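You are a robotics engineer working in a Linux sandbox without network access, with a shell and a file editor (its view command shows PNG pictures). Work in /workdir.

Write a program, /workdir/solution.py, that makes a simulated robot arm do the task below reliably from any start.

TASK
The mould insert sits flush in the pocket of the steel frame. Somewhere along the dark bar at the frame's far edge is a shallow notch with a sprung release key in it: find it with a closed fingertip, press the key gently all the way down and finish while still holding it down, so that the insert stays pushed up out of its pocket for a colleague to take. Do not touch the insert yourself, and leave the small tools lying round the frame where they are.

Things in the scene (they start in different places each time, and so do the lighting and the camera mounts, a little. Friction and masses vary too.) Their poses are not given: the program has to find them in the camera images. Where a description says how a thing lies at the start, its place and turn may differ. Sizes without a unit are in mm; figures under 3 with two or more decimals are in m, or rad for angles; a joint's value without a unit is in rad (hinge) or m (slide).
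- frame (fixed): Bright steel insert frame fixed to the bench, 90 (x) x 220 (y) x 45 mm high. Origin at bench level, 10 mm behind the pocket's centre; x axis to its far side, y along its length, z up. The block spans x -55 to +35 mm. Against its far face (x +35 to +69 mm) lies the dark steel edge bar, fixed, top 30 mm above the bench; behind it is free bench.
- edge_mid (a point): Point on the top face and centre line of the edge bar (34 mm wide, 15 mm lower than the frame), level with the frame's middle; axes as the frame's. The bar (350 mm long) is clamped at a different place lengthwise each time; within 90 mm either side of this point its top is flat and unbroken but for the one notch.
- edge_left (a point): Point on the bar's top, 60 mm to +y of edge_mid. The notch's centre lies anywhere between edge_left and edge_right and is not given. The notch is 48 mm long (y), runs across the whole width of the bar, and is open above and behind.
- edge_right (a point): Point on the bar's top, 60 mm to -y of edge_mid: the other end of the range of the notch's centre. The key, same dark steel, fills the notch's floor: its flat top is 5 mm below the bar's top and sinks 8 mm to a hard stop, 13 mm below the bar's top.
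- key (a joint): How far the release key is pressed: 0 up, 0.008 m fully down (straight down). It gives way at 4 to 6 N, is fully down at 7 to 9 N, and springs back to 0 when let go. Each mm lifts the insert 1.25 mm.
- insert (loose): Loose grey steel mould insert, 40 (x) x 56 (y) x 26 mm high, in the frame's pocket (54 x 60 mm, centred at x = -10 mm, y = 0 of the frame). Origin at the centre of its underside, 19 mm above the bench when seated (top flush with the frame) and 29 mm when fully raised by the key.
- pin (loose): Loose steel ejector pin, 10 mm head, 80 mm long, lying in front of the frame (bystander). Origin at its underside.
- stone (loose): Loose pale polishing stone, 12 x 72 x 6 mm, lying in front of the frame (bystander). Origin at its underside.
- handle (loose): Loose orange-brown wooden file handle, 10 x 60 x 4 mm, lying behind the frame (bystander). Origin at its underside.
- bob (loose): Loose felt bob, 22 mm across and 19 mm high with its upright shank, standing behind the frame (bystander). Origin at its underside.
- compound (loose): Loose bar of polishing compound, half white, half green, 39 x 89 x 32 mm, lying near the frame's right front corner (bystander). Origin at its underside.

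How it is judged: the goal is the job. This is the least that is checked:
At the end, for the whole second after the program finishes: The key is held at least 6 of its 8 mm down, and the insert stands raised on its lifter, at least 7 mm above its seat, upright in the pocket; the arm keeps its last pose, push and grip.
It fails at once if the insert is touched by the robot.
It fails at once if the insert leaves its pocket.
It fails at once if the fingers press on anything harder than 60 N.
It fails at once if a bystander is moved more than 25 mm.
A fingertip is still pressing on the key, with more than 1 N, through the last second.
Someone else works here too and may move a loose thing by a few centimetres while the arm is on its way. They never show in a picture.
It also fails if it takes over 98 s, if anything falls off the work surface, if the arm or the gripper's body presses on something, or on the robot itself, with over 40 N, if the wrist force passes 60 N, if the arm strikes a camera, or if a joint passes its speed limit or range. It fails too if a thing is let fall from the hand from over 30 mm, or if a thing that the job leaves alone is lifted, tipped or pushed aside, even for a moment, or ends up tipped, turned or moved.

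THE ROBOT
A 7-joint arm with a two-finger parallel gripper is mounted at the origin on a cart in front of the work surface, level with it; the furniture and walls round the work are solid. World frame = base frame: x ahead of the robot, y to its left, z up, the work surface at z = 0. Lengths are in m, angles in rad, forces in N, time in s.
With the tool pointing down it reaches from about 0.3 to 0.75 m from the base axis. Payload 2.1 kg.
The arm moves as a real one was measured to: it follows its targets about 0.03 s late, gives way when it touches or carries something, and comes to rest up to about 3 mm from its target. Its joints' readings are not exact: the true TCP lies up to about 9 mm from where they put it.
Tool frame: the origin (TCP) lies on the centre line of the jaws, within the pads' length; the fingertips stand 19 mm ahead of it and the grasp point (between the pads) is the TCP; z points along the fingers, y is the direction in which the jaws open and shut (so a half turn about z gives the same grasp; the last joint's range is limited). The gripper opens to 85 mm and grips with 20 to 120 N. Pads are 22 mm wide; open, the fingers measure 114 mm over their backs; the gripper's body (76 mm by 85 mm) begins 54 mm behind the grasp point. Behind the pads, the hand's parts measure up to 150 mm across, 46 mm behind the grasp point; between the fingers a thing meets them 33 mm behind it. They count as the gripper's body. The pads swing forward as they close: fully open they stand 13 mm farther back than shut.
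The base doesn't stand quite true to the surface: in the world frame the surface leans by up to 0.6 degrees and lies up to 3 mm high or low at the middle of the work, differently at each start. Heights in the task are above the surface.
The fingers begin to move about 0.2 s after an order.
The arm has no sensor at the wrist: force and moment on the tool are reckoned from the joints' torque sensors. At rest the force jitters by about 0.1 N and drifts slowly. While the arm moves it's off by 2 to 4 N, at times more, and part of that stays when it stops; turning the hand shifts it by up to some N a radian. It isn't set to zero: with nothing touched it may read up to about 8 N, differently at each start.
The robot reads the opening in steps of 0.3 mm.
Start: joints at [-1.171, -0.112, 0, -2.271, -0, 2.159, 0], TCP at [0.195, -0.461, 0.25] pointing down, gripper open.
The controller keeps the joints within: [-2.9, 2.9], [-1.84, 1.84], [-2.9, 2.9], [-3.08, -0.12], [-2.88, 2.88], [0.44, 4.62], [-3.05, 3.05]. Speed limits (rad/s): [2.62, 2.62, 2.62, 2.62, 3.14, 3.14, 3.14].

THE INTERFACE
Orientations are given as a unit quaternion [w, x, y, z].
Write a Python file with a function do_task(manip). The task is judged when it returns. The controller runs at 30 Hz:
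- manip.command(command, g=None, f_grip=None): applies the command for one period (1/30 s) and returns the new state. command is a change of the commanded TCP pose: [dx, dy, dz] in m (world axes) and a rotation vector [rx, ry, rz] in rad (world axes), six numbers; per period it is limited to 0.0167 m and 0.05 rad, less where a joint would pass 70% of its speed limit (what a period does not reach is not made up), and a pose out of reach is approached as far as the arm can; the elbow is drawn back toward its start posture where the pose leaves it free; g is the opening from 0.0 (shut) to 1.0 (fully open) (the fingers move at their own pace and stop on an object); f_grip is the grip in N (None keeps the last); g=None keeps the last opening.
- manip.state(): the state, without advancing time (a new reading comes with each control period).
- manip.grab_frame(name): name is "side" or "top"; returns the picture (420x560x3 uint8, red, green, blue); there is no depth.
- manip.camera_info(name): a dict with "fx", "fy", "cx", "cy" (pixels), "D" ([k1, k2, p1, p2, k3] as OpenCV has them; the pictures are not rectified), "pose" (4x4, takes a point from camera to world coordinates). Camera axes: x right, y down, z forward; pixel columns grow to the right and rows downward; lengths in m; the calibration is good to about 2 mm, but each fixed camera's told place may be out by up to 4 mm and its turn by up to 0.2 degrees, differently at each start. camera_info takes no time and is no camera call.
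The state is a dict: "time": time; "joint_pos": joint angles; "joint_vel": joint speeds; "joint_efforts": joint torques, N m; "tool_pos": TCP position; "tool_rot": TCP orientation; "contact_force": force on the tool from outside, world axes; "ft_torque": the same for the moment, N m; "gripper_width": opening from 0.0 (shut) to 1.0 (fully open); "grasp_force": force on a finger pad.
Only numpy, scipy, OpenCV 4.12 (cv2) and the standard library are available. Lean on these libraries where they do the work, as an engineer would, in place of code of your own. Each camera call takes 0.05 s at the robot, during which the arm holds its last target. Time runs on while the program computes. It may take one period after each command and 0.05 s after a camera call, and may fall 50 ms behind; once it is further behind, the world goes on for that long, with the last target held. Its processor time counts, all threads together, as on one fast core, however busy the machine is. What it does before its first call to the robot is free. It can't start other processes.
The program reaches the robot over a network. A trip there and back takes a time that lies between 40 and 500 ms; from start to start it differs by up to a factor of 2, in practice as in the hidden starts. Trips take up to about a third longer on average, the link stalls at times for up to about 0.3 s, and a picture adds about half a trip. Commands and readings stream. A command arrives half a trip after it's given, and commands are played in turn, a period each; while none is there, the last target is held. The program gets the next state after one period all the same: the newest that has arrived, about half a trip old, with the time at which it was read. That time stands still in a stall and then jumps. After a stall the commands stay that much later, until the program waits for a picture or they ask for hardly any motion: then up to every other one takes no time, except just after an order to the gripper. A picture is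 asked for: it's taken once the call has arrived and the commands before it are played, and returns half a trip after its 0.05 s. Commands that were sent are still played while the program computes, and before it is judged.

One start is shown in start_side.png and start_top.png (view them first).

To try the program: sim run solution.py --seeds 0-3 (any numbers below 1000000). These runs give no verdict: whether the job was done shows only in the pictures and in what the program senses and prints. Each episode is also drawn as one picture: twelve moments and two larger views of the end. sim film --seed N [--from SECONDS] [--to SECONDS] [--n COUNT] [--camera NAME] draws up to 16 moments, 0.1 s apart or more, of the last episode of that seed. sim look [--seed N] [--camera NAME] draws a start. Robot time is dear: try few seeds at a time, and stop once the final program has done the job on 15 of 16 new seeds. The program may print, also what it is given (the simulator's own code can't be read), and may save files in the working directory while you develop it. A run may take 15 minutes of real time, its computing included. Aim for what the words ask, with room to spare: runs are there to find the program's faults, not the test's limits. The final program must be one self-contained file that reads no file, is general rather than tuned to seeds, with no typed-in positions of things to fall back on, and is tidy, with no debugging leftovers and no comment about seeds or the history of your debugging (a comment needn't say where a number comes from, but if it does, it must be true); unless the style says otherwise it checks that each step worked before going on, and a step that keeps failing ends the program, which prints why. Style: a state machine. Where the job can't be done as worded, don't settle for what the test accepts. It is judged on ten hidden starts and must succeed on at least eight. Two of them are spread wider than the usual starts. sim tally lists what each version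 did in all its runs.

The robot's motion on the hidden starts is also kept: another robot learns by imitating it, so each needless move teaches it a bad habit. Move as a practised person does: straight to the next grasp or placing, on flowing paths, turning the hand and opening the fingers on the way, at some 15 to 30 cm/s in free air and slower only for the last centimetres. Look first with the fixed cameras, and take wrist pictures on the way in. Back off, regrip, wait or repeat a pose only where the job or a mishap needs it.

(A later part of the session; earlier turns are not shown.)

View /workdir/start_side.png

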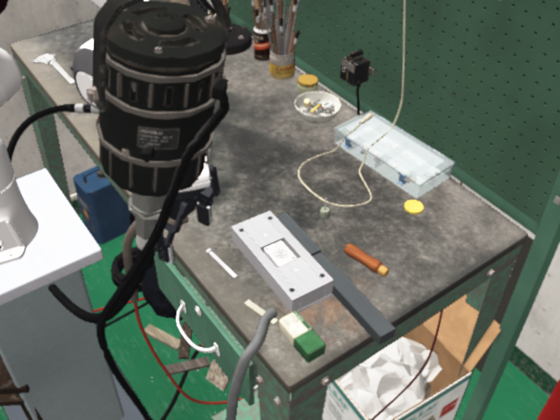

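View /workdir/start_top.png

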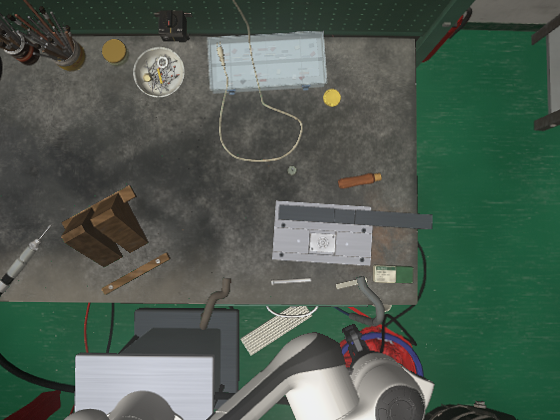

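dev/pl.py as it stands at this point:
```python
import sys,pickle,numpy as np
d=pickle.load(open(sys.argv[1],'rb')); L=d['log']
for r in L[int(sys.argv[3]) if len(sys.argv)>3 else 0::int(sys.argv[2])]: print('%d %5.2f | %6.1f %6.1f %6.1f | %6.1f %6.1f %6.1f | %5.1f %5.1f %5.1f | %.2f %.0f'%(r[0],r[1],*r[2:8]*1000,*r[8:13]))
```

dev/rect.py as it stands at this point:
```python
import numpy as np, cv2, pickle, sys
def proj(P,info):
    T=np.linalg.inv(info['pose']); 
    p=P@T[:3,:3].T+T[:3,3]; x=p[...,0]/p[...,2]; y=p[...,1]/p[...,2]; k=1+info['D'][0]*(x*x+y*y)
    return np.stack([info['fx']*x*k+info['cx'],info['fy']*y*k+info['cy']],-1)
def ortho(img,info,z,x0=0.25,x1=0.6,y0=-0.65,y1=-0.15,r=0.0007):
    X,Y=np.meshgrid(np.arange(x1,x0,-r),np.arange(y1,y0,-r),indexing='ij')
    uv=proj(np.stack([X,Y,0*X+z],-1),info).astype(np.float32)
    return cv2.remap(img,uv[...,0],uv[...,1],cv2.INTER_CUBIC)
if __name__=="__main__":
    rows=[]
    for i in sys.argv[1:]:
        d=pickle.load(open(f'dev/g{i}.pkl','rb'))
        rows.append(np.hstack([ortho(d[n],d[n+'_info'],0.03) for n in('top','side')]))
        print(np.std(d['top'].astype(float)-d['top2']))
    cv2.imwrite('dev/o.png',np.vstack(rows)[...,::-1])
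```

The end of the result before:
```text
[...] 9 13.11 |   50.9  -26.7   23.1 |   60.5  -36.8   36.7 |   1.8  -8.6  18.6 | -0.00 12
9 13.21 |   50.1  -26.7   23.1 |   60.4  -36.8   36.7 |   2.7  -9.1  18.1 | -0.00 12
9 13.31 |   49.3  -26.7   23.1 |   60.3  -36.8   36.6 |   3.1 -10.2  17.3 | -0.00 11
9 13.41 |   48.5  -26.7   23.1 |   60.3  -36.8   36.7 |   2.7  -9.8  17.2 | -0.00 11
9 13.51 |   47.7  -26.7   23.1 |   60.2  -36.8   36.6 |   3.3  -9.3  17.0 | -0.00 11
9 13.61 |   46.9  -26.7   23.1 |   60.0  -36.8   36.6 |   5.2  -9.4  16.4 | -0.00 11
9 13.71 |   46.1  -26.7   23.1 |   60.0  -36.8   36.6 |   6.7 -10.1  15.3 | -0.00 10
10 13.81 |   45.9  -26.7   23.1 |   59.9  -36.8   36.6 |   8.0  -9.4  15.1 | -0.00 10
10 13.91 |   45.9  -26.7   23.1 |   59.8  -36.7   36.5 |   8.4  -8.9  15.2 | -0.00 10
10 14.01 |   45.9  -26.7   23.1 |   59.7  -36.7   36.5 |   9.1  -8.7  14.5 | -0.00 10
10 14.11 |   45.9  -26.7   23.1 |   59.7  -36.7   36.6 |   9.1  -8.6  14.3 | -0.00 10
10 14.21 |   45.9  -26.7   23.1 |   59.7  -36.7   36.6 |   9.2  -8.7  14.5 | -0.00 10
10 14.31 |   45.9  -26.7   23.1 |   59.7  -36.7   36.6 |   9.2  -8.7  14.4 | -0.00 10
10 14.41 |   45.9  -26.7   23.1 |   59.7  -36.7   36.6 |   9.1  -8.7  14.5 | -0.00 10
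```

```bash
cd /workdir; python3 dev/pl.py dev/e1.pkl 5 85; python3 - <<'E'
import pickle,cv2,numpy as np,sys
sys.path.insert(0,'dev'); from rect import proj
rows=[]
for i in (0,1):
    d=pickle.load(open(f'dev/e{i}.pkl','rb')); r=[]
    for k in('hover','touch','press'):
        tip=d[k+'_s']['tool_pos']-[0,0,.019]; uv=proj(tip,d['side_info']); u,v=uv.round().astype(int)
        im=cv2.resize(d[k][v-55:v+35,u-45:u+45,::-1],None,fx=6,fy=6,interpolation=cv2.INTER_CUBIC)
        cv2.circle(im,(int((uv[0]-u+45.5)*6),int((uv[1]-v+55.5)*6)),3,(0,0,255),-1); r.append(im)
    rows.append(np.hstack(r))
cv2.imwrite('dev/o.png',np.vstack(rows))
E
```

View /workdir/dev/o.png

View /workdir/pics/film_10_1.png

```text
2  4.27 |   60.0  -45.0   55.0 |   53.9  -45.3   59.6 |  -0.0   0.1  -0.5 | 0.00 0
2  4.43 |   60.0  -45.0   55.0 |   58.5  -44.9   55.5 |   0.1  -1.3  -1.9 | 0.00 0
3  5.40 |   60.0  -45.0   54.6 |   59.5  -45.5   54.6 |   0.7   0.1   1.2 | 0.00 0
3  5.57 |   60.0  -45.0   52.6 |   59.5  -45.5   54.6 |   0.7   0.3   1.3 | 0.00 0
3  5.73 |   60.0  -45.0   50.6 |   59.5  -45.5   54.5 |   0.4   0.2   1.3 | 0.00 0
3  5.90 |   60.0  -45.0   48.6 |   59.5  -45.5   54.5 |   0.3   0.3   1.3 | 0.00 0
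3  6.07 |   60.0  -45.0   46.6 |   59.2  -45.7   54.0 |   1.0   0.1   0.7 | 0.00 0
3  6.23 |   60.0  -45.0   44.6 |   59.4  -45.4   51.6 |   0.1   0.6  -0.1 | 0.00 0
3  6.40 |   60.0  -45.0   42.6 |   59.4  -45.6   49.6 |  -0.8   0.1   0.5 | 0.00 0
3  6.57 |   60.0  -45.0   40.6 |   59.4  -45.5   47.7 |   2.8   0.9  -0.4 | 0.00 0
3  6.73 |   60.0  -45.0   38.6 |   59.4  -45.5   45.6 |   1.4  -0.2   0.1 | 0.00 0
3  6.90 |   60.0  -45.0   36.6 |   59.4  -45.5   43.6 |   2.1   0.3  -0.6 | 0.00 0
3  7.07 |   60.0  -45.0   34.6 |   59.4  -45.5   41.6 |   2.3  -2.0   0.3 | 0.00 0
3  7.23 |   60.0  -45.0   32.6 |   59.3  -45.4   39.6 |   1.3  -1.0   0.3 | 0.00 0
3  7.40 |   60.0  -45.0   30.6 |   59.3  -45.4   37.6 |   1.4  -0.9   0.6 | 0.00 0
3  7.57 |   60.0  -45.0   28.6 |   59.3  -45.4   35.6 |   0.5   0.1   0.8 | 0.00 0
3  7.73 |   60.0  -45.0   26.6 |   59.4  -45.5   34.6 |   1.8   0.4   3.7 | -0.00 1
4  7.90 |   60.0  -45.0   26.2 |   59.4  -45.5   34.5 |   1.3   0.0   8.0 | -0.00 4
4  8.07 |   60.0  -45.0   26.2 |   59.3  -45.4   34.4 |   0.7   0.4  11.4 | -0.00 5
4  8.23 |   60.0  -45.0   26.2 |   59.3  -45.4   34.3 |   0.0   1.2  15.1 | -0.00 7
4  8.40 |   60.0  -45.0   26.2 |   59.3  -45.4   34.3 |  -0.9   1.4  17.6 | -0.00 8
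4  8.57 |   60.0  -45.0   26.2 |   59.3  -45.4   34.3 |  -1.9   1.8  18.6 | -0.00 8
5 10.33 |   60.0  -41.7   26.2 |   59.3  -45.4   34.3 |  -2.1   1.9  18.8 | -0.00 9
5 10.50 |   60.0  -37.5   26.2 |   59.3  -45.4   34.3 |  -2.0   1.8  19.0 | -0.00 9
5 10.67 |   60.0  -33.3   26.2 |   59.3  -45.4   34.3 |  -2.0   1.9  19.0 | -0.00 9
5 10.83 |   60.0  -29.2   26.2 |   59.3  -45.2   34.3 |  -1.5  -1.3  17.6 | -0.00 8
5 11.00 |   60.0  -25.0   26.2 |   59.3  -44.8   34.2 |  -1.2  -5.7  14.6 | 0.00 7
5 11.17 |   60.0  -20.8   26.2 |   59.3  -44.4   34.2 |  -0.8 -11.0  13.3 | 0.00 7
6 11.33 |   60.0  -20.0   26.2 |   59.5  -42.6   34.2 |  -0.5 -12.8  13.0 | 0.00 6
6 11.50 |   60.0  -20.0   26.2 |   60.5  -37.2   34.2 |   0.4 -13.3  11.9 | 0.00 6
6 11.67 |   60.0  -20.0   26.2 |   60.9  -33.5   34.1 |   0.1 -14.6  10.5 | 0.00 6
6 11.83 |   60.0  -20.0   26.2 |   61.1  -30.7   34.1 |  -0.1 -13.0  10.6 | 0.00 6
7 12.00 |   60.0  -20.0   25.1 |   61.1  -30.7   34.1 |   0.7 -13.0  10.4 | 0.00 6
7 12.17 |   60.0  -20.0   23.8 |   61.1  -30.7   34.1 |   0.7 -13.0  10.7 | 0.00 6
7 12.33 |   60.0  -20.0   22.5 |   61.1  -30.7   34.1 |   0.6 -13.0  11.2 | 0.00 6
7 12.50 |   60.0  -20.0   21.1 |   61.1  -30.6   34.1 |   0.4 -12.6  12.5 | 0.00 7
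7 12.67 |   60.0  -20.0   19.8 |   61.1  -30.6   34.0 |  -0.3 -11.8  15.3 | 0.00 8
7 12.83 |   60.0  -20.0   18.5 |   61.1  -30.6   33.9 |  -0.8 -11.7  17.3 | 0.00 9
7 13.00 |   60.0  -20.0   17.1 |   61.0  -30.6   33.9 |  -1.1 -11.6  19.5 | 0.00 10
8 13.17 |   60.0  -20.0   16.6 |   61.0  -30.6   33.8 |  -1.8 -11.1  22.1 | 0.00 11
8 13.33 |   60.0  -20.0   16.6 |   61.0  -30.6   33.7 |  -2.3 -10.6  24.7 | 0.00 12
8 13.50 |   60.0  -20.0   16.6 |   61.0  -30.6   33.7 |  -2.9 -10.2  27.5 | 0.00 14
8 13.67 |   60.0  -20.0   16.6 |   61.0  -30.5   33.7 |  -2.9 -10.0  28.6 | 0.00 14
8 13.83 |   60.0  -20.0   16.6 |   61.0  -30.6   33.7 |  -2.9 -10.0  28.5 | 0.00 14
9 14.80 |   59.2  -20.0   16.6 |   60.9  -30.6   33.6 |  -3.2  -9.6  28.6 | 0.00 14
9 14.97 |   57.9  -20.0   16.6 |   60.9  -30.6   33.7 |  -3.2  -9.6  28.6 | 0.00 14
9 15.13 |   56.5  -20.0   16.6 |   61.0  -30.5   33.7 |  -3.2  -9.7  28.7 | 0.00 14
9 15.30 |   55.2  -20.0   16.6 |   60.9  -30.6   33.6 |  -3.3  -9.1  29.1 | 0.00 15
9 15.47 |   53.9  -20.0   16.6 |   60.8  -30.6   33.6 |  -1.5  -9.7  29.3 | 0.00 15
9 15.63 |   52.5  -20.0   16.6 |   60.7  -30.5   33.5 |  -0.4 -10.1  27.6 | 0.00 15
9 15.80 |   51.2  -20.0   16.6 |   60.6  -30.5   33.6 |   0.9  -9.3  27.0 | 0.00 14
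9 15.97 |   49.9  -20.0   16.6 |   60.4  -30.5   33.5 |   1.7  -9.2  26.5 | 0.00 14
9 16.13 |   48.5  -20.0   16.6 |   60.3  -30.4   33.5 |   3.5 -10.4  26.4 | 0.00 14
9 16.30 |   47.2  -20.0   16.6 |   60.1  -30.4   33.5 |   5.2  -9.6  26.0 | 0.00 14
9 16.47 |   45.9  -20.0   16.6 |   60.0  -30.4   33.4 |   7.2 -10.5  25.6 | 0.00 13
9 16.63 |   44.5  -20.0   16.6 |   59.9  -30.3   33.4 |   8.9  -9.5  25.2 | 0.00 13
9 16.80 |   43.2  -20.0   16.6 |   59.7  -30.3   33.4 |  10.2 -10.7  24.9 | 0.00 13
9 16.97 |   41.9  -20.0   16.6 |   59.6  -30.3   33.4 |  12.0 -10.6  23.9 | 0.00 12
10 17.13 |   41.6  -20.0   16.6 |   59.4  -30.2   33.4 |  13.7 -10.1  23.8 | 0.00 12
10 17.30 |   41.6  -20.0   16.6 |   59.3  -30.2   33.3 |  15.8 -10.1  23.0 | 0.00 12
10 17.47 |   41.6  -20.0   16.6 |   59.1  -30.2   33.3 |  18.6 -10.0  22.2 | 0.00 11
10 17.63 |   41.6  -20.0   16.6 |   59.1  -30.2   33.3 |  18.8 -10.1  21.7 | 0.00 11
```

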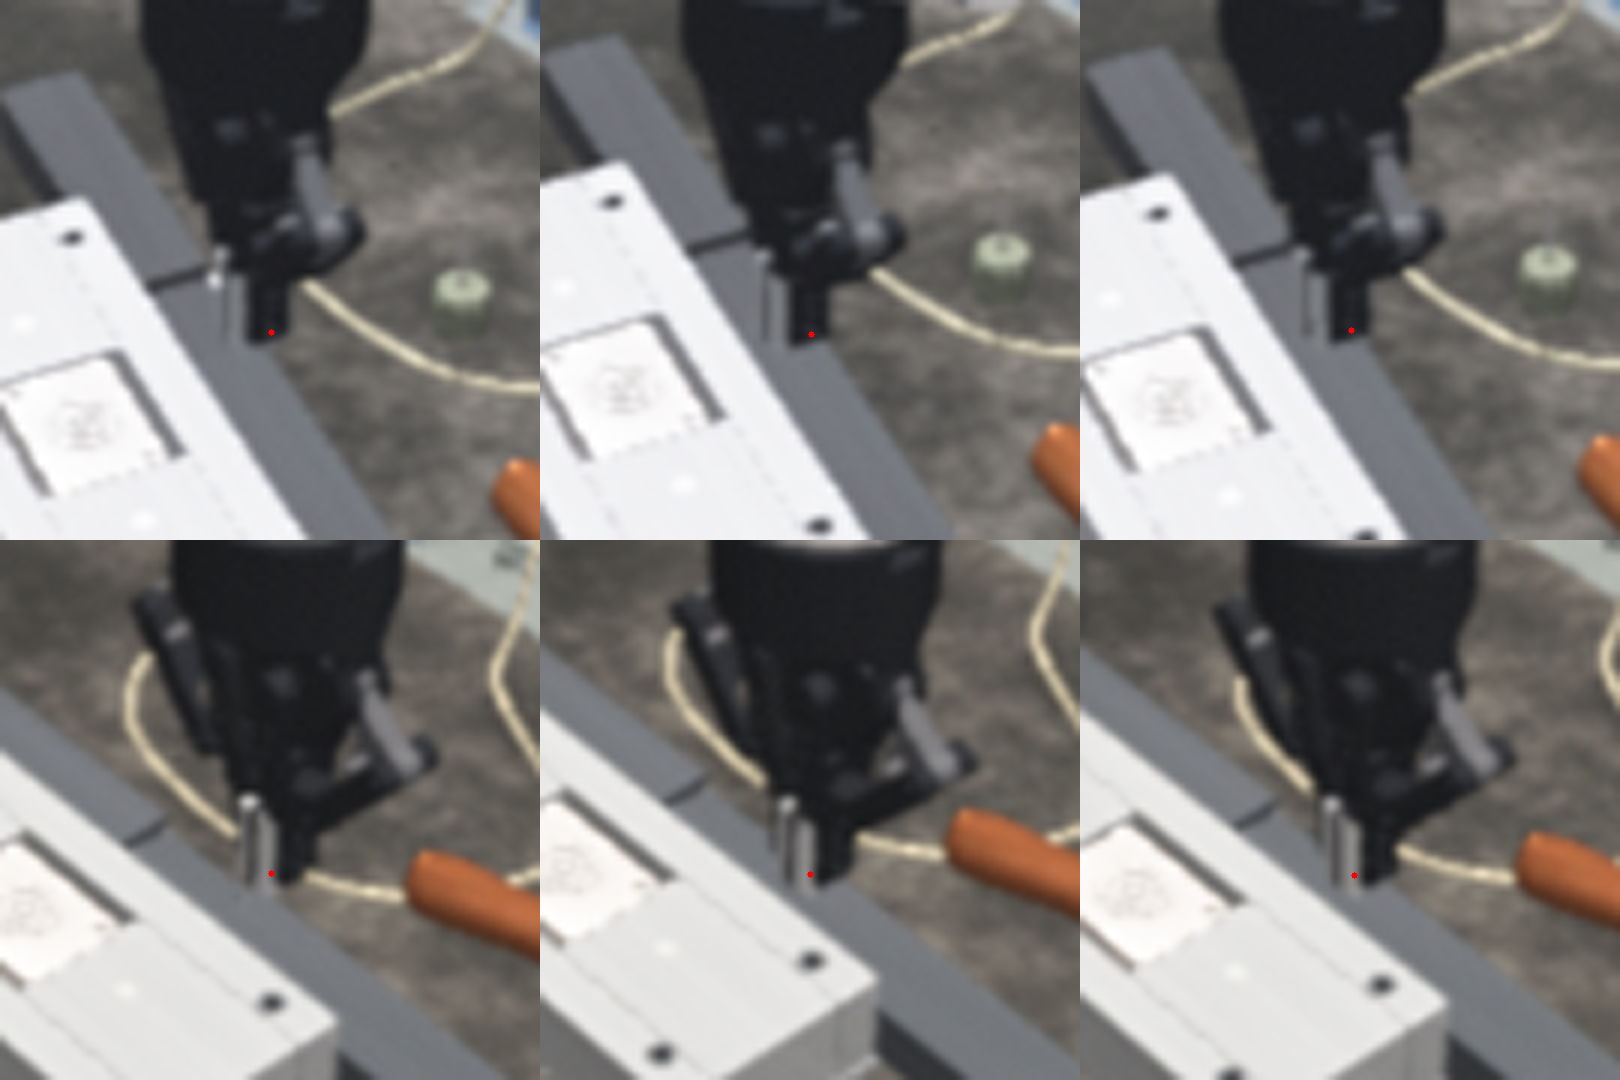

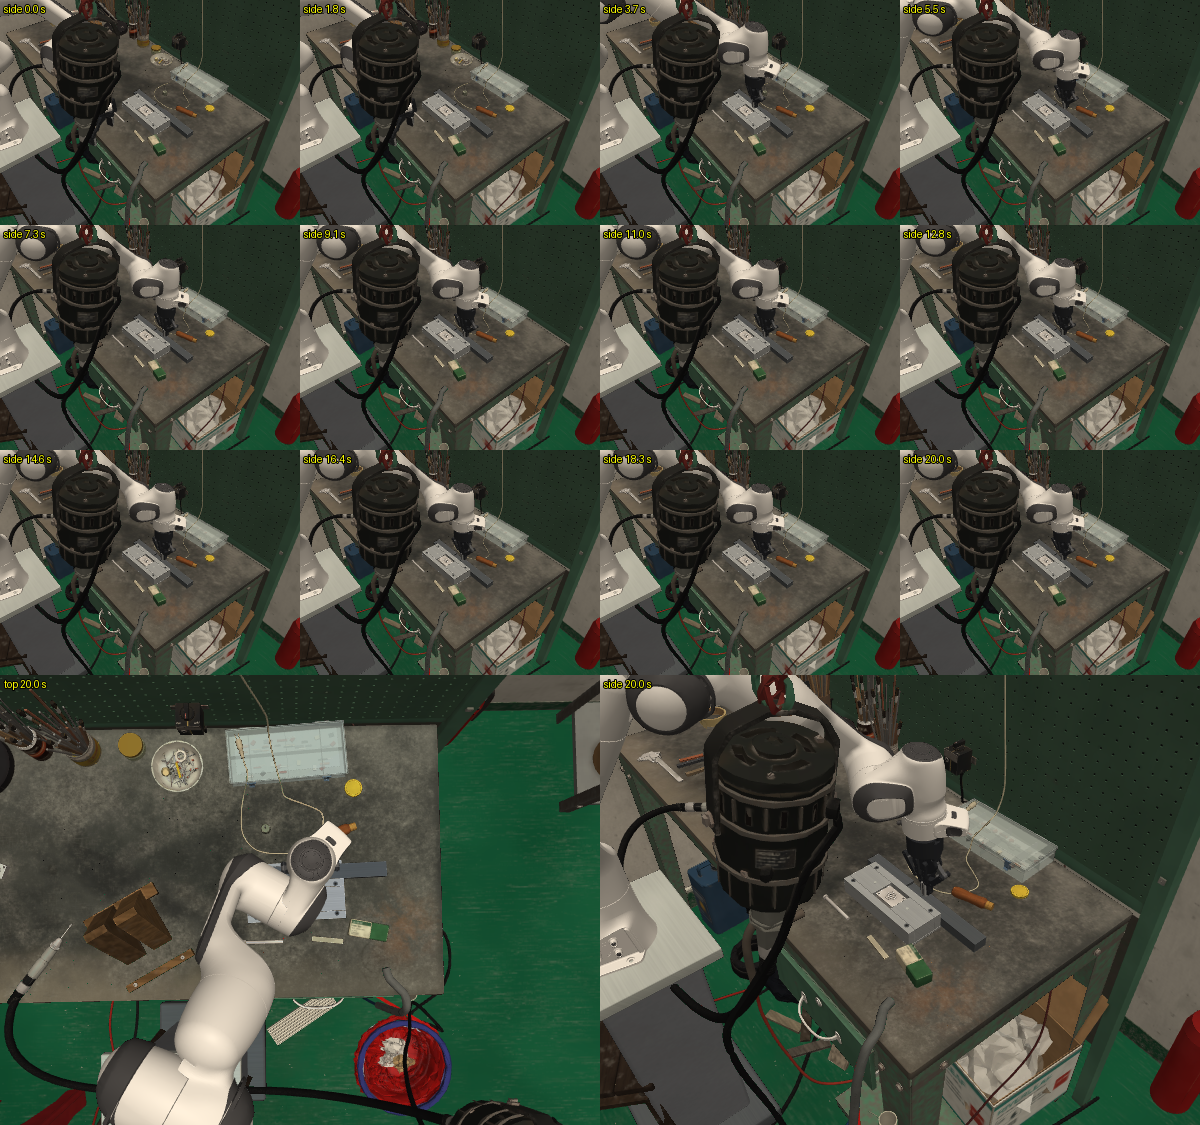

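```bash
cd /workdir; cat > solution.py <<'E'
"""Find the release key in the edge bar with a closed fingertip, press it down and hold it.

The fixed cameras give the frame's pose and a hint of where the notch is. The fingertip lands on the
bar just short of that place, strokes along the bar until it drops into the notch, and presses.
Depths are measured from the height at which the bar was felt, which cancels the arm's height error.

    LOOK -> REACH -> TOUCH -> STROKE -> CENTRE -> PRESS -> HOLD -> DONE
    A step that fails leads to RETRY (lift off, then REACH again); the third failure to FAILED.
"""
from enum import Enum, auto

import cv2
import numpy as np
from scipy import interpolate, ndimage, optimize
from scipy.spatial.transform import Rotation

# Geometry in the frame's axes (m)
FRAME_NEAR, FRAME_FAR, FRAME_HALF, FRAME_TOP = -0.055, 0.035, 0.110, 0.045
BAR_BACK, BAR_TOP = 0.069, 0.030
NOTCH_HALF, NOTCH_RANGE, NOTCH_DEPTH, KEY_TRAVEL = 0.024, 0.060, 0.005, 0.008
STOP_DEPTH = NOTCH_DEPTH + KEY_TRAVEL

# The closed fingertip (m)
TIP_AHEAD = 0.019                     # of the TCP
TIP_PLAY = NOTCH_HALF - 0.0075        # room to either side when it is centred in the notch
LANE = 0.059                          # its x: behind the bar's centre line, well clear of the frame
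LANE_SHIFT = 0.009                    # correction of the lane after a miss
RUN_UP = 0.036                        # it lands this far before the notch's centre as seen
HEIGHT_DOUBT = 0.013                  # the bar may be felt this much higher or lower than expected
PRELOAD = 0.0025                      # target below the bar's top while stroking
DROP = 0.002                          # a fall of this much is the notch

# Motion (s, m/s, m/s^2)
PERIOD = 1 / 30
TRAVEL_SPEED, TRAVEL_ACCEL, CONTACT_ACCEL = 0.27, 0.5, 0.2
TOUCH_SPEED, STROKE_SPEED, PRESS_SPEED, CREEP_SPEED = 0.011, 0.025, 0.012, 0.0035
LINK_DELAY = 0.8                      # time allowed for a command to show in the readings

# Forces (N)
GRIP, TOUCH_LOAD, HOLD_LOAD, WALL_FORCE, MAX_FORCE = 40.0, 1.0, 11.0, 13.0, 28.0

MAX_TRIES = 3


def to_world(pose, x, y, z):
    """World points from coordinates in the axes of a frame that lies at pose = (x, y, yaw)."""
    c, s = np.cos(pose[2]), np.sin(pose[2])
    return np.stack(np.broadcast_arrays(pose[0] + c * x - s * y, pose[1] + s * x + c * y, z), -1)


class View:
    """A picture with its calibration."""

    def __init__(self, manip, name):
        self.grey = cv2.cvtColor(manip.grab_frame(name), cv2.COLOR_RGB2GRAY).astype(np.float32)
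        self.info = manip.camera_info(name)

    def at(self, points):
        """Brightness at a two-dimensional array of world points."""
        from_world = np.linalg.inv(self.info["pose"])
        p = points @ from_world[:3, :3].T + from_world[:3, 3]
        x, y = p[..., 0] / p[..., 2], p[..., 1] / p[..., 2]
        k1, k2, p1, p2, k3 = self.info["D"]
        r2 = x * x + y * y
        k = 1 + r2 * (k1 + r2 * (k2 + r2 * k3))
        u = self.info["fx"] * (x * k + 2 * p1 * x * y + p2 * (r2 + 2 * x * x)) + self.info["cx"]
        v = self.info["fy"] * (y * k + p1 * (r2 + 2 * y * y) + 2 * p2 * x * y) + self.info["cy"]
        return cv2.remap(self.grey, u.astype(np.float32), v.astype(np.float32), cv2.INTER_LINEAR,
                         borderMode=cv2.BORDER_REPLICATE)


def frame_candidates(view, count=3):
    """Rough poses of the best matches within the arm's reach for a bright slab in a dark rim."""
    cell, half = 0.004, 36
    xs, ys = np.arange(0.10, 0.90, cell), np.arange(-0.85, 0.60, cell)
    plan = np.log(view.at(to_world((0, 0, 0), xs[:, None], ys[None, :], FRAME_TOP)) + 20)
    u, v = np.mgrid[-half:half + 1, -half:half + 1] * cell
    yaws = np.radians(np.arange(-48, 49, 4))
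    scores = []
    for yaw in yaws:
        x, y = np.cos(yaw) * u + np.sin(yaw) * v, np.cos(yaw) * v - np.sin(yaw) * u
        slab = (x > FRAME_NEAR) & (x < FRAME_FAR) & (abs(y) < FRAME_HALF)
        rim = (x > FRAME_NEAR - 0.02) & (x < BAR_BACK) & (abs(y) < FRAME_HALF + 0.02) & ~slab
        template = (slab / slab.sum() - rim / rim.sum()).astype(np.float32)
        scores.append(cv2.matchTemplate(plan, template, cv2.TM_CCORR))
    scores = np.array(scores)
    best = scores.max(0)
    peaks = np.argwhere(best == ndimage.maximum_filter(best, half))
    for row, col in sorted(peaks, key=lambda peak: -best[tuple(peak)])[:count]:
        yield np.array([xs[row + half], ys[col + half], yaws[scores[:, row, col].argmax()]])


def fit_outline(view, pose):
    """The pose that lays the outline of the frame's top on the picture, and the share that fits."""
    along = np.linspace(-FRAME_HALF + 0.008, FRAME_HALF - 0.008, 40)
    across = np.linspace(FRAME_NEAR + 0.008, FRAME_FAR - 0.008, 20)
    outline = np.array([(FRAME_FAR, y, 1, 0) for y in along] + [(FRAME_NEAR, y, -1, 0) for y in along]
                       + [(x, side * FRAME_HALF, 0, side) for side in (-1, 1) for x in across])
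    x, y, nx, ny = outline.T[:, :, None]

    def misfit(trial, edges):
        normals = to_world((0, 0, trial[2]), nx, ny, 0)
        return np.sum((edges - to_world(trial, x, y, 0)) * normals, -1).ravel()

    for reach in (0.016, 0.006):
        steps = np.arange(-reach, reach, 0.0004)
        profiles = view.at(to_world(pose, x + nx * steps, y + ny * steps, FRAME_TOP))
        level = np.median(view.at(to_world(pose, across[:, None], along[None, :], FRAME_TOP)))
        # The edge is the steepest fall that starts from the top face's own brightness.
        from_top = ndimage.shift(profiles, (0, 9), order=0, mode="nearest") > 0.85 * level
        fall = -ndimage.gaussian_filter1d(profiles, 3, axis=1, order=1) * from_top
        offset = steps[fall.argmax(1)][:, None]
        edges = to_world(pose, x + nx * offset, y + ny * offset, 0)
        fit = optimize.least_squares(misfit, pose, loss="cauchy", f_scale=0.001, x_scale=(1, 1, 10),
                                     args=(edges,))
        pose = fit.x
    return pose, np.mean(abs(fit.fun) < 0.0015)


def darkness(view, pose, ys, x_from):
    """How much darker than its surroundings the bar is at each of the evenly spaced places ys."""
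    xs = np.linspace(x_from, BAR_BACK - 0.004, 12)
    profile = view.at(to_world(pose, xs[:, None], ys[None, :], BAR_TOP - NOTCH_DEPTH / 2)).mean(0) + 1
    return 1 - ndimage.gaussian_filter1d(profile, 2) / ndimage.median_filter(profile, 41)


def survey(top, side):
    """The frame's pose and the notch's y in it; either is None if it cannot be made out."""
    for guess in frame_candidates(top):
        pose, share = fit_outline(top, guess)
        if share > 0.75:
            break
    else:
        return None, None
    # From above both ends of the notch are thin dark lines; from the side its left wall is one.
    ys = np.arange(-NOTCH_RANGE - 0.006, NOTCH_RANGE + 0.006, 0.0005)
    evidence = sum(darkness(top, pose, ys + end, FRAME_FAR + 0.007) for end in (-NOTCH_HALF, NOTCH_HALF))
    side_pose, share = fit_outline(side, pose)
    if share > 0.45 and np.linalg.norm(side_pose[:2] - pose[:2]) < 0.02:
        evidence += darkness(side, side_pose, ys + NOTCH_HALF, FRAME_FAR + 0.018)
        pose[:2] = (pose[:2] + side_pose[:2]) / 2
    return pose, ys[evidence.argmax()] if evidence.max() > 0.08 else None


class Hand:
    """Moves the closed fingertip. Positions, velocities and forces are in the frame's axes."""

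    def __init__(self, manip, pose):
        self.manip = manip
        self.axes = Rotation.from_euler("z", pose[2])
        self.origin = np.array([pose[0], pose[1], TIP_AHEAD])
        self.read(manip.state())
        self.target = self.tip.copy()
        self.velocity = np.zeros(3)
        self.tare()
        # Pointing down, the jaws' direction along the bar so that the knuckles stay off the frame.
        now = Rotation.from_quat(np.roll(self.state["tool_rot"], -1))
        self.turn_left = (self.axes * Rotation.from_euler("x", np.pi) * now.inv()).as_rotvec()

    def read(self, state):
        self.state = state
        self.tip = self.axes.inv().apply(state["tool_pos"] - self.origin)
        self.load = 2 * state["grasp_force"]        # the two pads share what the tip presses with

    def tare(self):
        self.force_zero = np.array(self.state["contact_force"])

    @property
    def force(self):
        return self.axes.inv().apply(self.state["contact_force"] - self.force_zero)

    @property
    def touching(self):
        return self.load > TOUCH_LOAD

    @property
    def strained(self):
        return max(self.load, np.linalg.norm(self.force)) > MAX_FORCE

    def step(self, move, turn=(0, 0, 0)):
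        self.read(self.manip.command(np.r_[self.axes.apply(move), turn], g=0.0, f_grip=GRIP))
        self.target = self.target + move
        self.velocity = move / PERIOD

    def drive(self, vy=0.0, vz=0.0):
        """One period of slow motion along the bar and up or down, with smooth changes of speed."""
        limit = CONTACT_ACCEL * PERIOD
        self.step((self.velocity + np.clip([0, vy, vz] - self.velocity, -limit, limit)) * PERIOD)

    def glide(self, points, end_speed=0.0):
        """Follows a Bezier curve from the present target, turning on the way; yields each period."""
        curve = interpolate.BPoly(np.array([self.target, *points])[:, None], [0, 1])
        path = curve(np.linspace(0, 1, 200))
        run = np.r_[0, np.cumsum(np.linalg.norm(np.diff(path, axis=0), axis=1))]
        point_at = interpolate.interp1d(run, path, axis=0)
        turn, self.turn_left = self.turn_left, np.zeros(3)
        done = speed = turned = 0.0
        while done < run[-1]:
            braking = np.sqrt(end_speed ** 2 + TRAVEL_ACCEL * (run[-1] - done))
            speed = min(TRAVEL_SPEED, speed + TRAVEL_ACCEL * PERIOD, braking)
            done = min(done + speed * PERIOD, run[-1])
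            share = np.sin(np.pi / 2 * min(1.0, done / (0.9 * run[-1])))
            self.step(point_at(done) - self.target, turn * (share - turned))
            turned = share
            self.turn_left = turn * (1 - turned)
            yield


def periods(seconds):
    return range(round(seconds / PERIOD))


class State(Enum):
    LOOK = auto()
    REACH = auto()
    TOUCH = auto()
    STROKE = auto()
    CENTRE = auto()
    PRESS = auto()
    HOLD = auto()
    RETRY = auto()
    DONE = auto()
    FAILED = auto()


class Job:
    """The state machine: each state is the method of that name and returns the next state."""

    def __init__(self, manip):
        self.manip = manip
        self.hand = None
        self.lane = LANE            # x along which the fingertip strokes
        self.landing = None         # y at which it lands
        self.bar_top = None         # z of the bar's top, as felt
        self.notch = None           # y of the notch's centre, as felt
        self.failures = 0

    def run(self):
        state = State.LOOK
        while state not in (State.DONE, State.FAILED):
            state = getattr(self, state.name.lower())()

    def fail(self, why, then=State.RETRY):
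        self.failures += 1
        if self.failures >= MAX_TRIES:
            print(f"Giving up after {MAX_TRIES} failures: {why}.")
            return State.FAILED
        print(f"Trying again: {why}.")
        return then

    @property
    def depth(self):
        return self.bar_top - self.hand.tip[2]

    def look(self):
        pose, notch = survey(View(self.manip, "top"), View(self.manip, "side"))
        if pose is None:
            return self.fail("the frame is not to be seen", State.LOOK)
        self.hand = Hand(self.manip, pose)
        self.landing = -NOTCH_RANGE if notch is None else notch - RUN_UP
        print(f"Frame at ({pose[0]:.3f}, {pose[1]:.3f}) m, turned {np.degrees(pose[2]):.1f} deg; notch",
              "not seen." if notch is None else f"seen at {notch * 1000:.0f} mm.")
        return State.REACH

    def reach(self):
        """One arc that ends going straight down just above the bar; the fingers shut on the way."""
        hand = self.hand
        goal = np.array([self.lane, self.landing, BAR_TOP + HEIGHT_DOUBT])
        above = goal + [0, 0, 0.02 + 0.2 * np.linalg.norm(goal - hand.target)]
        for _ in hand.glide([(2 * hand.target + above) / 3, above, goal], TOUCH_SPEED):
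            if hand.strained:
                return self.fail("the hand met something on the way")
        if hand.state["gripper_width"] > 0.05:
            return self.fail("the fingers have not shut")
        return State.TOUCH

    def touch(self):
        hand = self.hand
        while not (hand.touching or hand.strained):
            if hand.target[2] < BAR_TOP - HEIGHT_DOUBT - STOP_DEPTH / 2:
                self.lane -= LANE_SHIFT
                return self.fail("the fingertip came down behind the bar")
            hand.tare()
            hand.drive(vz=-TOUCH_SPEED)
        self.bar_top = hand.tip[2]
        if self.bar_top > BAR_TOP + HEIGHT_DOUBT:
            self.lane += LANE_SHIFT
            return self.fail("the fingertip came down on the frame")
        return State.STROKE

    def stroke(self):
        """Slides lightly towards +y until the fingertip drops, or meets the notch's wall from inside."""
        hand = self.hand
        level = self.bar_top - PRELOAD
        while hand.target[1] < NOTCH_RANGE + NOTCH_HALF:
            if not hand.touching:
                level = max(level - CREEP_SPEED * PERIOD, self.bar_top - NOTCH_DEPTH)
            hand.drive(STROKE_SPEED, 6 * (level - hand.target[2]))
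            if self.depth > DROP and not hand.touching:
                self.notch = hand.tip[1] + TIP_PLAY
                return State.CENTRE
            if -hand.force[1] > WALL_FORCE:
                self.notch = hand.tip[1] - TIP_PLAY
                self.bar_top += NOTCH_DEPTH
                return State.CENTRE
        self.lane += LANE_SHIFT
        self.landing = -NOTCH_RANGE
        return self.fail("no notch was felt")

    def centre(self):
        """Carries on to the middle part of the key, clear of both walls."""
        hand = self.hand
        while abs(self.notch - hand.target[1]) > TIP_PLAY / 2:
            hand.drive(vy=STROKE_SPEED * np.sign(self.notch - hand.target[1]))
        return State.PRESS

    def press(self):
        """Sinks the key, slowing down for the stop, until the push is well above the spring's."""
        hand = self.hand
        while hand.load < HOLD_LOAD or self.depth < STOP_DEPTH - 0.001:
            beyond_stop = self.bar_top - STOP_DEPTH - hand.target[2]
            if hand.strained or beyond_stop > 0.015:
                self.landing = self.notch - RUN_UP if self.depth > DROP else -NOTCH_RANGE
                return self.fail(f"the press ended {self.depth * 1000:.1f} mm below the bar's top "
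                                 f"with {hand.load:.0f} N")
            hand.drive(vz=-PRESS_SPEED if beyond_stop < 0.003 else -CREEP_SPEED)
        return State.HOLD

    def hold(self):
        """Checks that the key rests on its stop: the last of the push must not move it further."""
        hand = self.hand
        before = self.depth
        for _ in periods(LINK_DELAY):
            hand.drive()
        if hand.load < HOLD_LOAD - 1 or self.depth > STOP_DEPTH + 0.004:
            self.lane -= LANE_SHIFT / 2
            return self.fail("the fingertip slipped off the key")
        if self.depth - before > 0.001:
            return self.fail("the key had not reached its stop", State.PRESS)
        print(f"Key felt at {self.notch * 1000:.0f} mm and held on its stop, "
              f"{self.depth * 1000:.1f} mm below the bar's top, with {hand.load:.1f} N.")
        return State.DONE

    def retry(self):
        """Lifts straight off whatever the fingertip is on."""
        hand = self.hand
        clear = np.r_[hand.tip[:2], max(hand.tip[2] + 0.015, FRAME_TOP + HEIGHT_DOUBT + 0.005)]
        for _ in hand.glide([clear]):
            pass
        return State.REACH


def do_task(manip):
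    Job(manip).run()
E
cat > dev/wrap.txt <<'E'

import pickle,os
_do=do_task
class Spy:
    def __init__(s,m): s.m=m; s.log=[]; s.d={}; s.job=None; s.ph=0
    def __getattr__(s,k): return getattr(s.m,k)
    def grab_frame(s,n):
        s.d[n]=s.m.grab_frame(n); s.d[n+'_info']=s.m.camera_info(n); return s.d[n]
    def command(s,c,**k):
        r=s.m.command(c,**k); h=s.job.hand
        s.log.append(np.r_[s.ph,r['time'],h.target,h.tip,h.force,r['gripper_width'],h.load]); return r
def do_task(m):
    s=Spy(m); j=s.job=Job(s); st=State.LOOK
    while st not in (State.DONE,State.FAILED):
        s.ph=st.value; n=getattr(j,st.name.lower())()
        if st==State.LOOK: MOD(j)
        if st==State.TOUCH: print('bar felt',round(j.bar_top*1000-30,1) if j.bar_top else None)
        st=n
    d=s.d; d['end']=m.grab_frame('side'); d['end_s']=m.state(); d['log']=np.array(s.log)
    i=0
    while os.path.exists(f"/workdir/dev/r{i}.pkl"): i+=1
    pickle.dump(d,open(f"/workdir/dev/r{i}.pkl","wb")); print("saved",i)
E
(cat solution.py dev/wrap.txt; echo "def MOD(j): pass") > dev/w.py; sim run dev/w.py --seeds 0-2; python3 dev/pl.py dev/r1.pkl 3
```

```text
seed 0: ran (10.1 s)
  peaks (forces smoothed over 0.04 s; joint_speed as a share of its limit): {'wrist_N': 14.83, 'joint_speed': 0.2}
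  printed:
    Frame at (0.476, -0.285) m, turned -15.9 deg; notch seen at 50 mm.
    bar felt 7.2
    Key felt at 49 mm and held on its stop, 13.3 mm below the bar's top, with 13.7 N.
    saved 0
seed 1: ran (12.3 s)
  peaks (forces smoothed over 0.04 s; joint_speed as a share of its limit): {'wrist_N': 15.52, 'joint_speed': 0.22}
  printed:
    Frame at (0.501, -0.292) m, turned 1.9 deg; notch seen at -9 mm.
    bar felt 4.5
    Key felt at -12 mm and held on its stop, 13.7 mm below the bar's top, with 14.7 N.
    saved 1
seed 2: ran (10.77 s)
  peaks (forces smoothed over 0.04 s; joint_speed as a share of its limit): {'wrist_N': 15.2, 'joint_speed': 0.19}
  printed:
    Frame at (0.472, -0.270) m, turned -14.3 deg; notch seen at 27 mm.
    bar felt 4.0
    Key felt at 21 mm and held on its stop, 13.4 mm below the bar's top, with 14.2 N.
    saved 2
seed 0 drawn, picture: /workdir/pics/film_13_0.png
seed 1 drawn, picture: /workdir/pics/film_13_1.png
seed 2 drawn, picture: /workdir/pics/film_13_2.png
3 run
2  1.38 | -312.0 -157.8  230.7 | -312.0 -157.8  230.7 |   0.0   0.0   0.0 | 1.00 0
2  1.48 | -308.9 -156.9  230.0 | -312.0 -157.8  230.7 |  -0.0   0.1   0.0 | 1.00 0
2  1.58 | -301.1 -154.5  228.3 | -312.0 -157.8  230.7 |   0.1   0.0   0.2 | 1.00 0
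2  1.68 | -288.6 -150.7  225.5 | -312.0 -157.8  230.7 |   0.0   0.2   0.2 | 1.00 0
2  1.78 | -271.4 -145.5  221.7 | -312.0 -157.8  230.7 |   0.0   0.1   0.3 | 1.00 0
2  1.88 | -249.6 -138.9  216.7 | -312.0 -157.8  230.7 |  -0.0   0.1   0.2 | 1.00 0
2  1.98 | -224.6 -131.3  210.6 | -311.2 -157.5  230.7 |  -0.1   0.5   0.3 | 1.00 0
2  2.08 | -199.4 -123.7  204.2 | -305.6 -155.5  230.1 |  -0.6  -0.7  -0.8 | 0.96 0
2  2.18 | -174.4 -116.2  197.4 | -293.5 -151.6  227.6 |  -0.9   1.2  -0.4 | 0.80 0
2  2.28 | -149.5 -108.6  190.2 | -277.2 -146.3  223.4 |   0.3   2.6  -0.1 | 0.63 0
2  2.38 | -124.8 -101.1  182.4 | -257.1 -139.9  218.4 |   0.2   0.6  -0.7 | 0.45 0
2  2.48 | -100.2  -93.7  174.0 | -232.2 -132.2  212.8 |   0.1   0.5  -0.7 | 0.27 0
2  2.58 |  -75.9  -86.4  164.8 | -205.5 -123.8  206.2 |   1.2   1.7   0.4 | 0.08 0
2  2.68 |  -52.0  -79.1  154.7 | -180.5 -116.0  199.2 |   0.5   1.2   0.5 | 0.00 0
2  2.78 |  -28.5  -72.0  143.3 | -156.3 -108.8  192.3 |   1.5   1.7  -0.0 | 0.00 0
2  2.88 |   -6.8  -65.4  131.0 | -131.6 -101.1  184.8 |   0.5   1.4   0.6 | 0.00 0
2  2.98 |   12.0  -59.7  118.3 | -106.9  -93.4  176.5 |  -0.7   1.4   1.5 | 0.00 0
2  3.08 |   27.5  -55.0  105.3 |  -82.9  -86.1  167.5 |   0.9   1.8   0.4 | 0.00 0
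2  3.18 |   39.7  -51.3   92.3 |  -59.1  -79.0  157.7 |   0.7   2.6   0.1 | 0.00 0
2  3.28 |   48.6  -48.7   79.7 |  -35.7  -71.8  146.8 |   2.2   2.6   0.1 | 0.00 0
2  3.38 |   54.2  -46.9   68.0 |  -13.2  -64.9  134.5 |   0.9   3.1   0.4 | 0.00 0
2  3.48 |   57.3  -46.0   58.0 |    6.8  -58.8  121.5 |   1.8   4.0   0.8 | 0.00 0
2  3.58 |   58.6  -45.6   50.2 |   23.2  -54.0  108.5 |   2.5   4.6   0.9 | 0.00 0
2  3.68 |   59.0  -45.5   45.0 |   36.1  -50.3   95.7 |  -0.3   3.8   1.5 | 0.00 0
3  3.78 |   59.0  -45.5   43.0 |   45.9  -47.5   82.8 |   0.0   0.0   0.0 | 0.00 0
3  3.88 |   59.0  -45.5   41.9 |   52.4  -45.8   70.5 |   0.0   0.0   0.0 | 0.00 0
3  3.98 |   59.0  -45.5   40.8 |   56.0  -45.1   59.8 |   0.0   0.0   0.0 | 0.00 0
3  4.08 |   59.0  -45.5   39.7 |   57.4  -45.2   51.4 |   0.0   0.0   0.0 | 0.00 0
3  4.18 |   59.0  -45.5   38.6 |   57.7  -45.5   45.6 |   0.0   0.0   0.0 | 0.00 0
3  4.28 |   59.0  -45.5   37.5 |   57.7  -45.8   42.5 |   0.0   0.0   0.0 | 0.00 0
3  4.38 |   59.0  -45.5   36.4 |   57.9  -45.8   42.2 |   0.0   0.0   0.0 | 0.00 0
3  4.48 |   59.0  -45.5   35.3 |   58.0  -45.7   42.0 |   0.0   0.0   0.0 | 0.00 0
3  4.58 |   59.0  -45.5   34.2 |   57.9  -45.7   40.9 |   0.0   0.0   0.0 | 0.00 0
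3  4.68 |   59.0  -45.5   33.1 |   57.9  -45.8   39.5 |   0.0   0.0   0.0 | 0.00 0
3  4.78 |   59.0  -45.5   32.0 |   57.9  -45.7   38.2 |   0.0   0.0   0.0 | 0.00 0
3  4.88 |   59.0  -45.5   30.9 |   57.9  -45.7   37.3 |   0.0   0.0   0.0 | 0.00 0
3  4.98 |   59.0  -45.5   29.8 |   57.9  -45.7   36.3 |   0.0   0.0   0.0 | 0.00 0
3  5.08 |   59.0  -45.5   28.7 |   57.9  -45.7   35.1 |   0.0   0.0   0.0 | 0.00 0
4  5.18 |   59.0  -45.3   27.9 |   58.1  -45.8   34.6 |   1.1   0.4   1.5 | -0.00 0
4  5.28 |   59.0  -43.3   28.8 |   58.1  -45.8   34.5 |  -1.1   1.9   7.2 | -0.00 7
4  5.38 |   59.0  -40.8   30.3 |   58.1  -45.8   34.4 |  -1.8   2.5   9.7 | -0.00 9
4  5.48 |   59.0  -38.3   31.1 |   58.1  -45.8   34.4 |  -2.7   2.6  11.9 | -0.00 11
4  5.58 |   59.0  -35.8   31.5 |   58.0  -45.8   34.3 |  -3.1   3.1  13.8 | -0.00 13
4  5.68 |   59.0  -33.3   31.7 |   58.0  -45.8   34.3 |  -3.9   3.1  15.2 | -0.00 14
4  5.78 |   59.0  -30.8   31.8 |   58.1  -45.7   34.3 |  -3.8   0.9  13.5 | -0.00 12
4  5.88 |   59.0  -28.3   31.9 |   58.1  -45.5   34.4 |  -2.8  -3.7   8.3 | 0.00 8
4  5.98 |   59.0  -25.8   31.9 |   58.2  -45.1   34.4 |  -2.9  -4.8   5.5 | 0.00 6
4  6.08 |   59.0  -23.3   31.9 |   58.7  -42.8   34.4 |   0.2  -6.3   4.3 | 0.00 5
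4  6.18 |   59.0  -20.8   31.9 |   59.4  -38.8   34.4 |  -1.4  -5.0   2.6 | 0.00 4
4  6.28 |   59.0  -18.3   31.9 |   59.7  -35.7   34.4 |  -0.8  -4.4   2.7 | 0.00 4
4  6.38 |   59.0  -15.8   31.9 |   59.8  -33.2   34.3 |  -1.2  -5.7   1.3 | 0.00 4
6  6.48 |   59.0  -13.3   31.8 |   59.0  -28.5   32.5 |   0.8  -1.5  -0.9 | 0.00 0
6  6.58 |   59.0  -12.2   30.8 |   59.4  -23.9   30.4 |   1.5   0.6  -1.9 | 0.00 0
6  6.68 |   59.0  -12.2   29.6 |   59.7  -22.2   31.3 |   1.3  -0.3  -1.1 | 0.00 0
6  6.78 |   59.0  -12.2   28.4 |   59.2  -20.4   32.2 |   0.1  -2.2  -2.0 | 0.00 0
6  6.88 |   59.0  -12.2   27.2 |   59.1  -17.6   31.9 |   0.3  -0.3  -2.5 | 0.00 0
6  6.98 |   59.0  -12.2   26.0 |   59.4  -14.8   31.5 |   0.9  -0.8  -0.5 | 0.00 0
6  7.08 |   59.0  -12.2   24.8 |   59.3  -12.7   31.1 |   2.0  -2.5  -2.4 | 0.00 0
6  7.18 |   59.0  -12.2   23.6 |   58.9  -12.5   30.4 |   0.3  -2.0  -1.4 | 0.00 0
6  7.28 |   59.0  -12.2   22.4 |   58.3  -13.0   29.8 |  -0.7  -1.4  -1.4 | 0.00 0
6  7.38 |   59.0  -12.2   21.2 |   58.3  -13.1   29.1 |  -3.0  -0.6   5.2 | -0.00 5
6  7.48 |   59.0  -12.2   20.0 |   58.3  -13.0   29.0 |  -2.7  -0.6   4.7 | -0.00 5
6  7.58 |   59.0  -12.2   18.8 |   58.2  -13.1   28.8 |  -2.3  -0.9   5.1 | -0.00 6
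6  7.68 |   59.0  -12.2   18.1 |   58.2  -13.1   27.9 |  -0.3  -1.5   5.3 | -0.00 6
6  7.78 |   59.0  -12.2   17.7 |   58.2  -13.0   26.5 |   0.4  -1.0   7.1 | -0.00 6
6  7.88 |   59.0  -12.2   17.4 |   58.2  -13.0   25.4 |  -0.7   0.1   6.7 | -0.00 7
6  7.98 |   59.0  -12.2   17.0 |   58.2  -13.0   24.5 |   0.1  -1.8   7.3 | -0.00 7
6  8.08 |   59.0  -12.2   16.7 |   58.1  -13.0   23.5 |  -1.0  -0.7   7.8 | -0.00 7
6  8.18 |   59.0  -12.2   16.3 |   58.1  -13.0   22.4 |  -0.4   0.8   8.3 | -0.00 7
6  8.28 |   59.0  -12.2   16.0 |   58.1  -13.0   22.1 |  -0.6   0.8   7.6 | -0.00 7
6  8.38 |   59.0  -12.2   15.6 |   58.2  -13.0   22.0 |  -0.7   0.4   7.9 | -0.00 8
6  8.48 |   59.0  -12.2   15.3 |   58.1  -13.0   21.8 |  -0.8   0.8   7.2 | -0.00 8
6  8.58 |   59.0  -12.2   14.9 |   58.1  -13.0   21.4 |  -1.4   0.5   8.4 | -0.00 8
6  8.68 |   59.0  -12.2   14.6 |   58.1  -13.0   21.1 |  -1.6   0.3   8.1 | -0.00 8
6  8.78 |   59.0  -12.2   14.2 |   58.1  -13.0   21.0 |  -2.2   0.6   9.2 | -0.00 9
6  8.88 |   59.0  -12.2   13.9 |   58.1  -13.0   20.9 |  -2.3   0.8   9.7 | -0.00 9
6  8.98 |   59.0  -12.2   13.5 |   58.1  -13.0   20.9 |  -2.4   0.7  10.3 | -0.00 10
6  9.08 |   59.0  -12.2   13.2 |   58.1  -13.0   20.9 |  -2.4   0.8  10.9 | -0.00 11
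7  9.18 |   59.0  -12.2   12.8 |   58.1  -13.0   20.9 |  -2.3   0.6  11.7 | -0.00 11
7  9.28 |   59.0  -12.2   12.8 |   58.1  -13.0   20.9 |  -2.4   0.8  12.3 | -0.00 12
7  9.38 |   59.0  -12.2   12.8 |   58.1  -13.0   20.8 |  -2.8   0.9  13.0 | -0.00 12
7  9.48 |   59.0  -12.2   12.8 |   58.1  -13.0   20.8 |  -2.9   0.8  13.7 | -0.00 13
7  9.58 |   59.0  -12.2   12.8 |   58.1  -13.0   20.8 |  -3.0   1.1  14.3 | -0.00 14
7  9.68 |   59.0  -12.2   12.8 |   58.1  -13.0   20.8 |  -3.1   1.2  15.2 | -0.00 14
7  9.78 |   59.0  -12.2   12.8 |   58.1  -13.0   20.8 |  -3.2   1.3  15.5 | -0.00 15
7  9.88 |   59.0  -12.2   12.8 |   58.1  -13.0   20.8 |  -3.5   1.3  15.5 | -0.00 15
```

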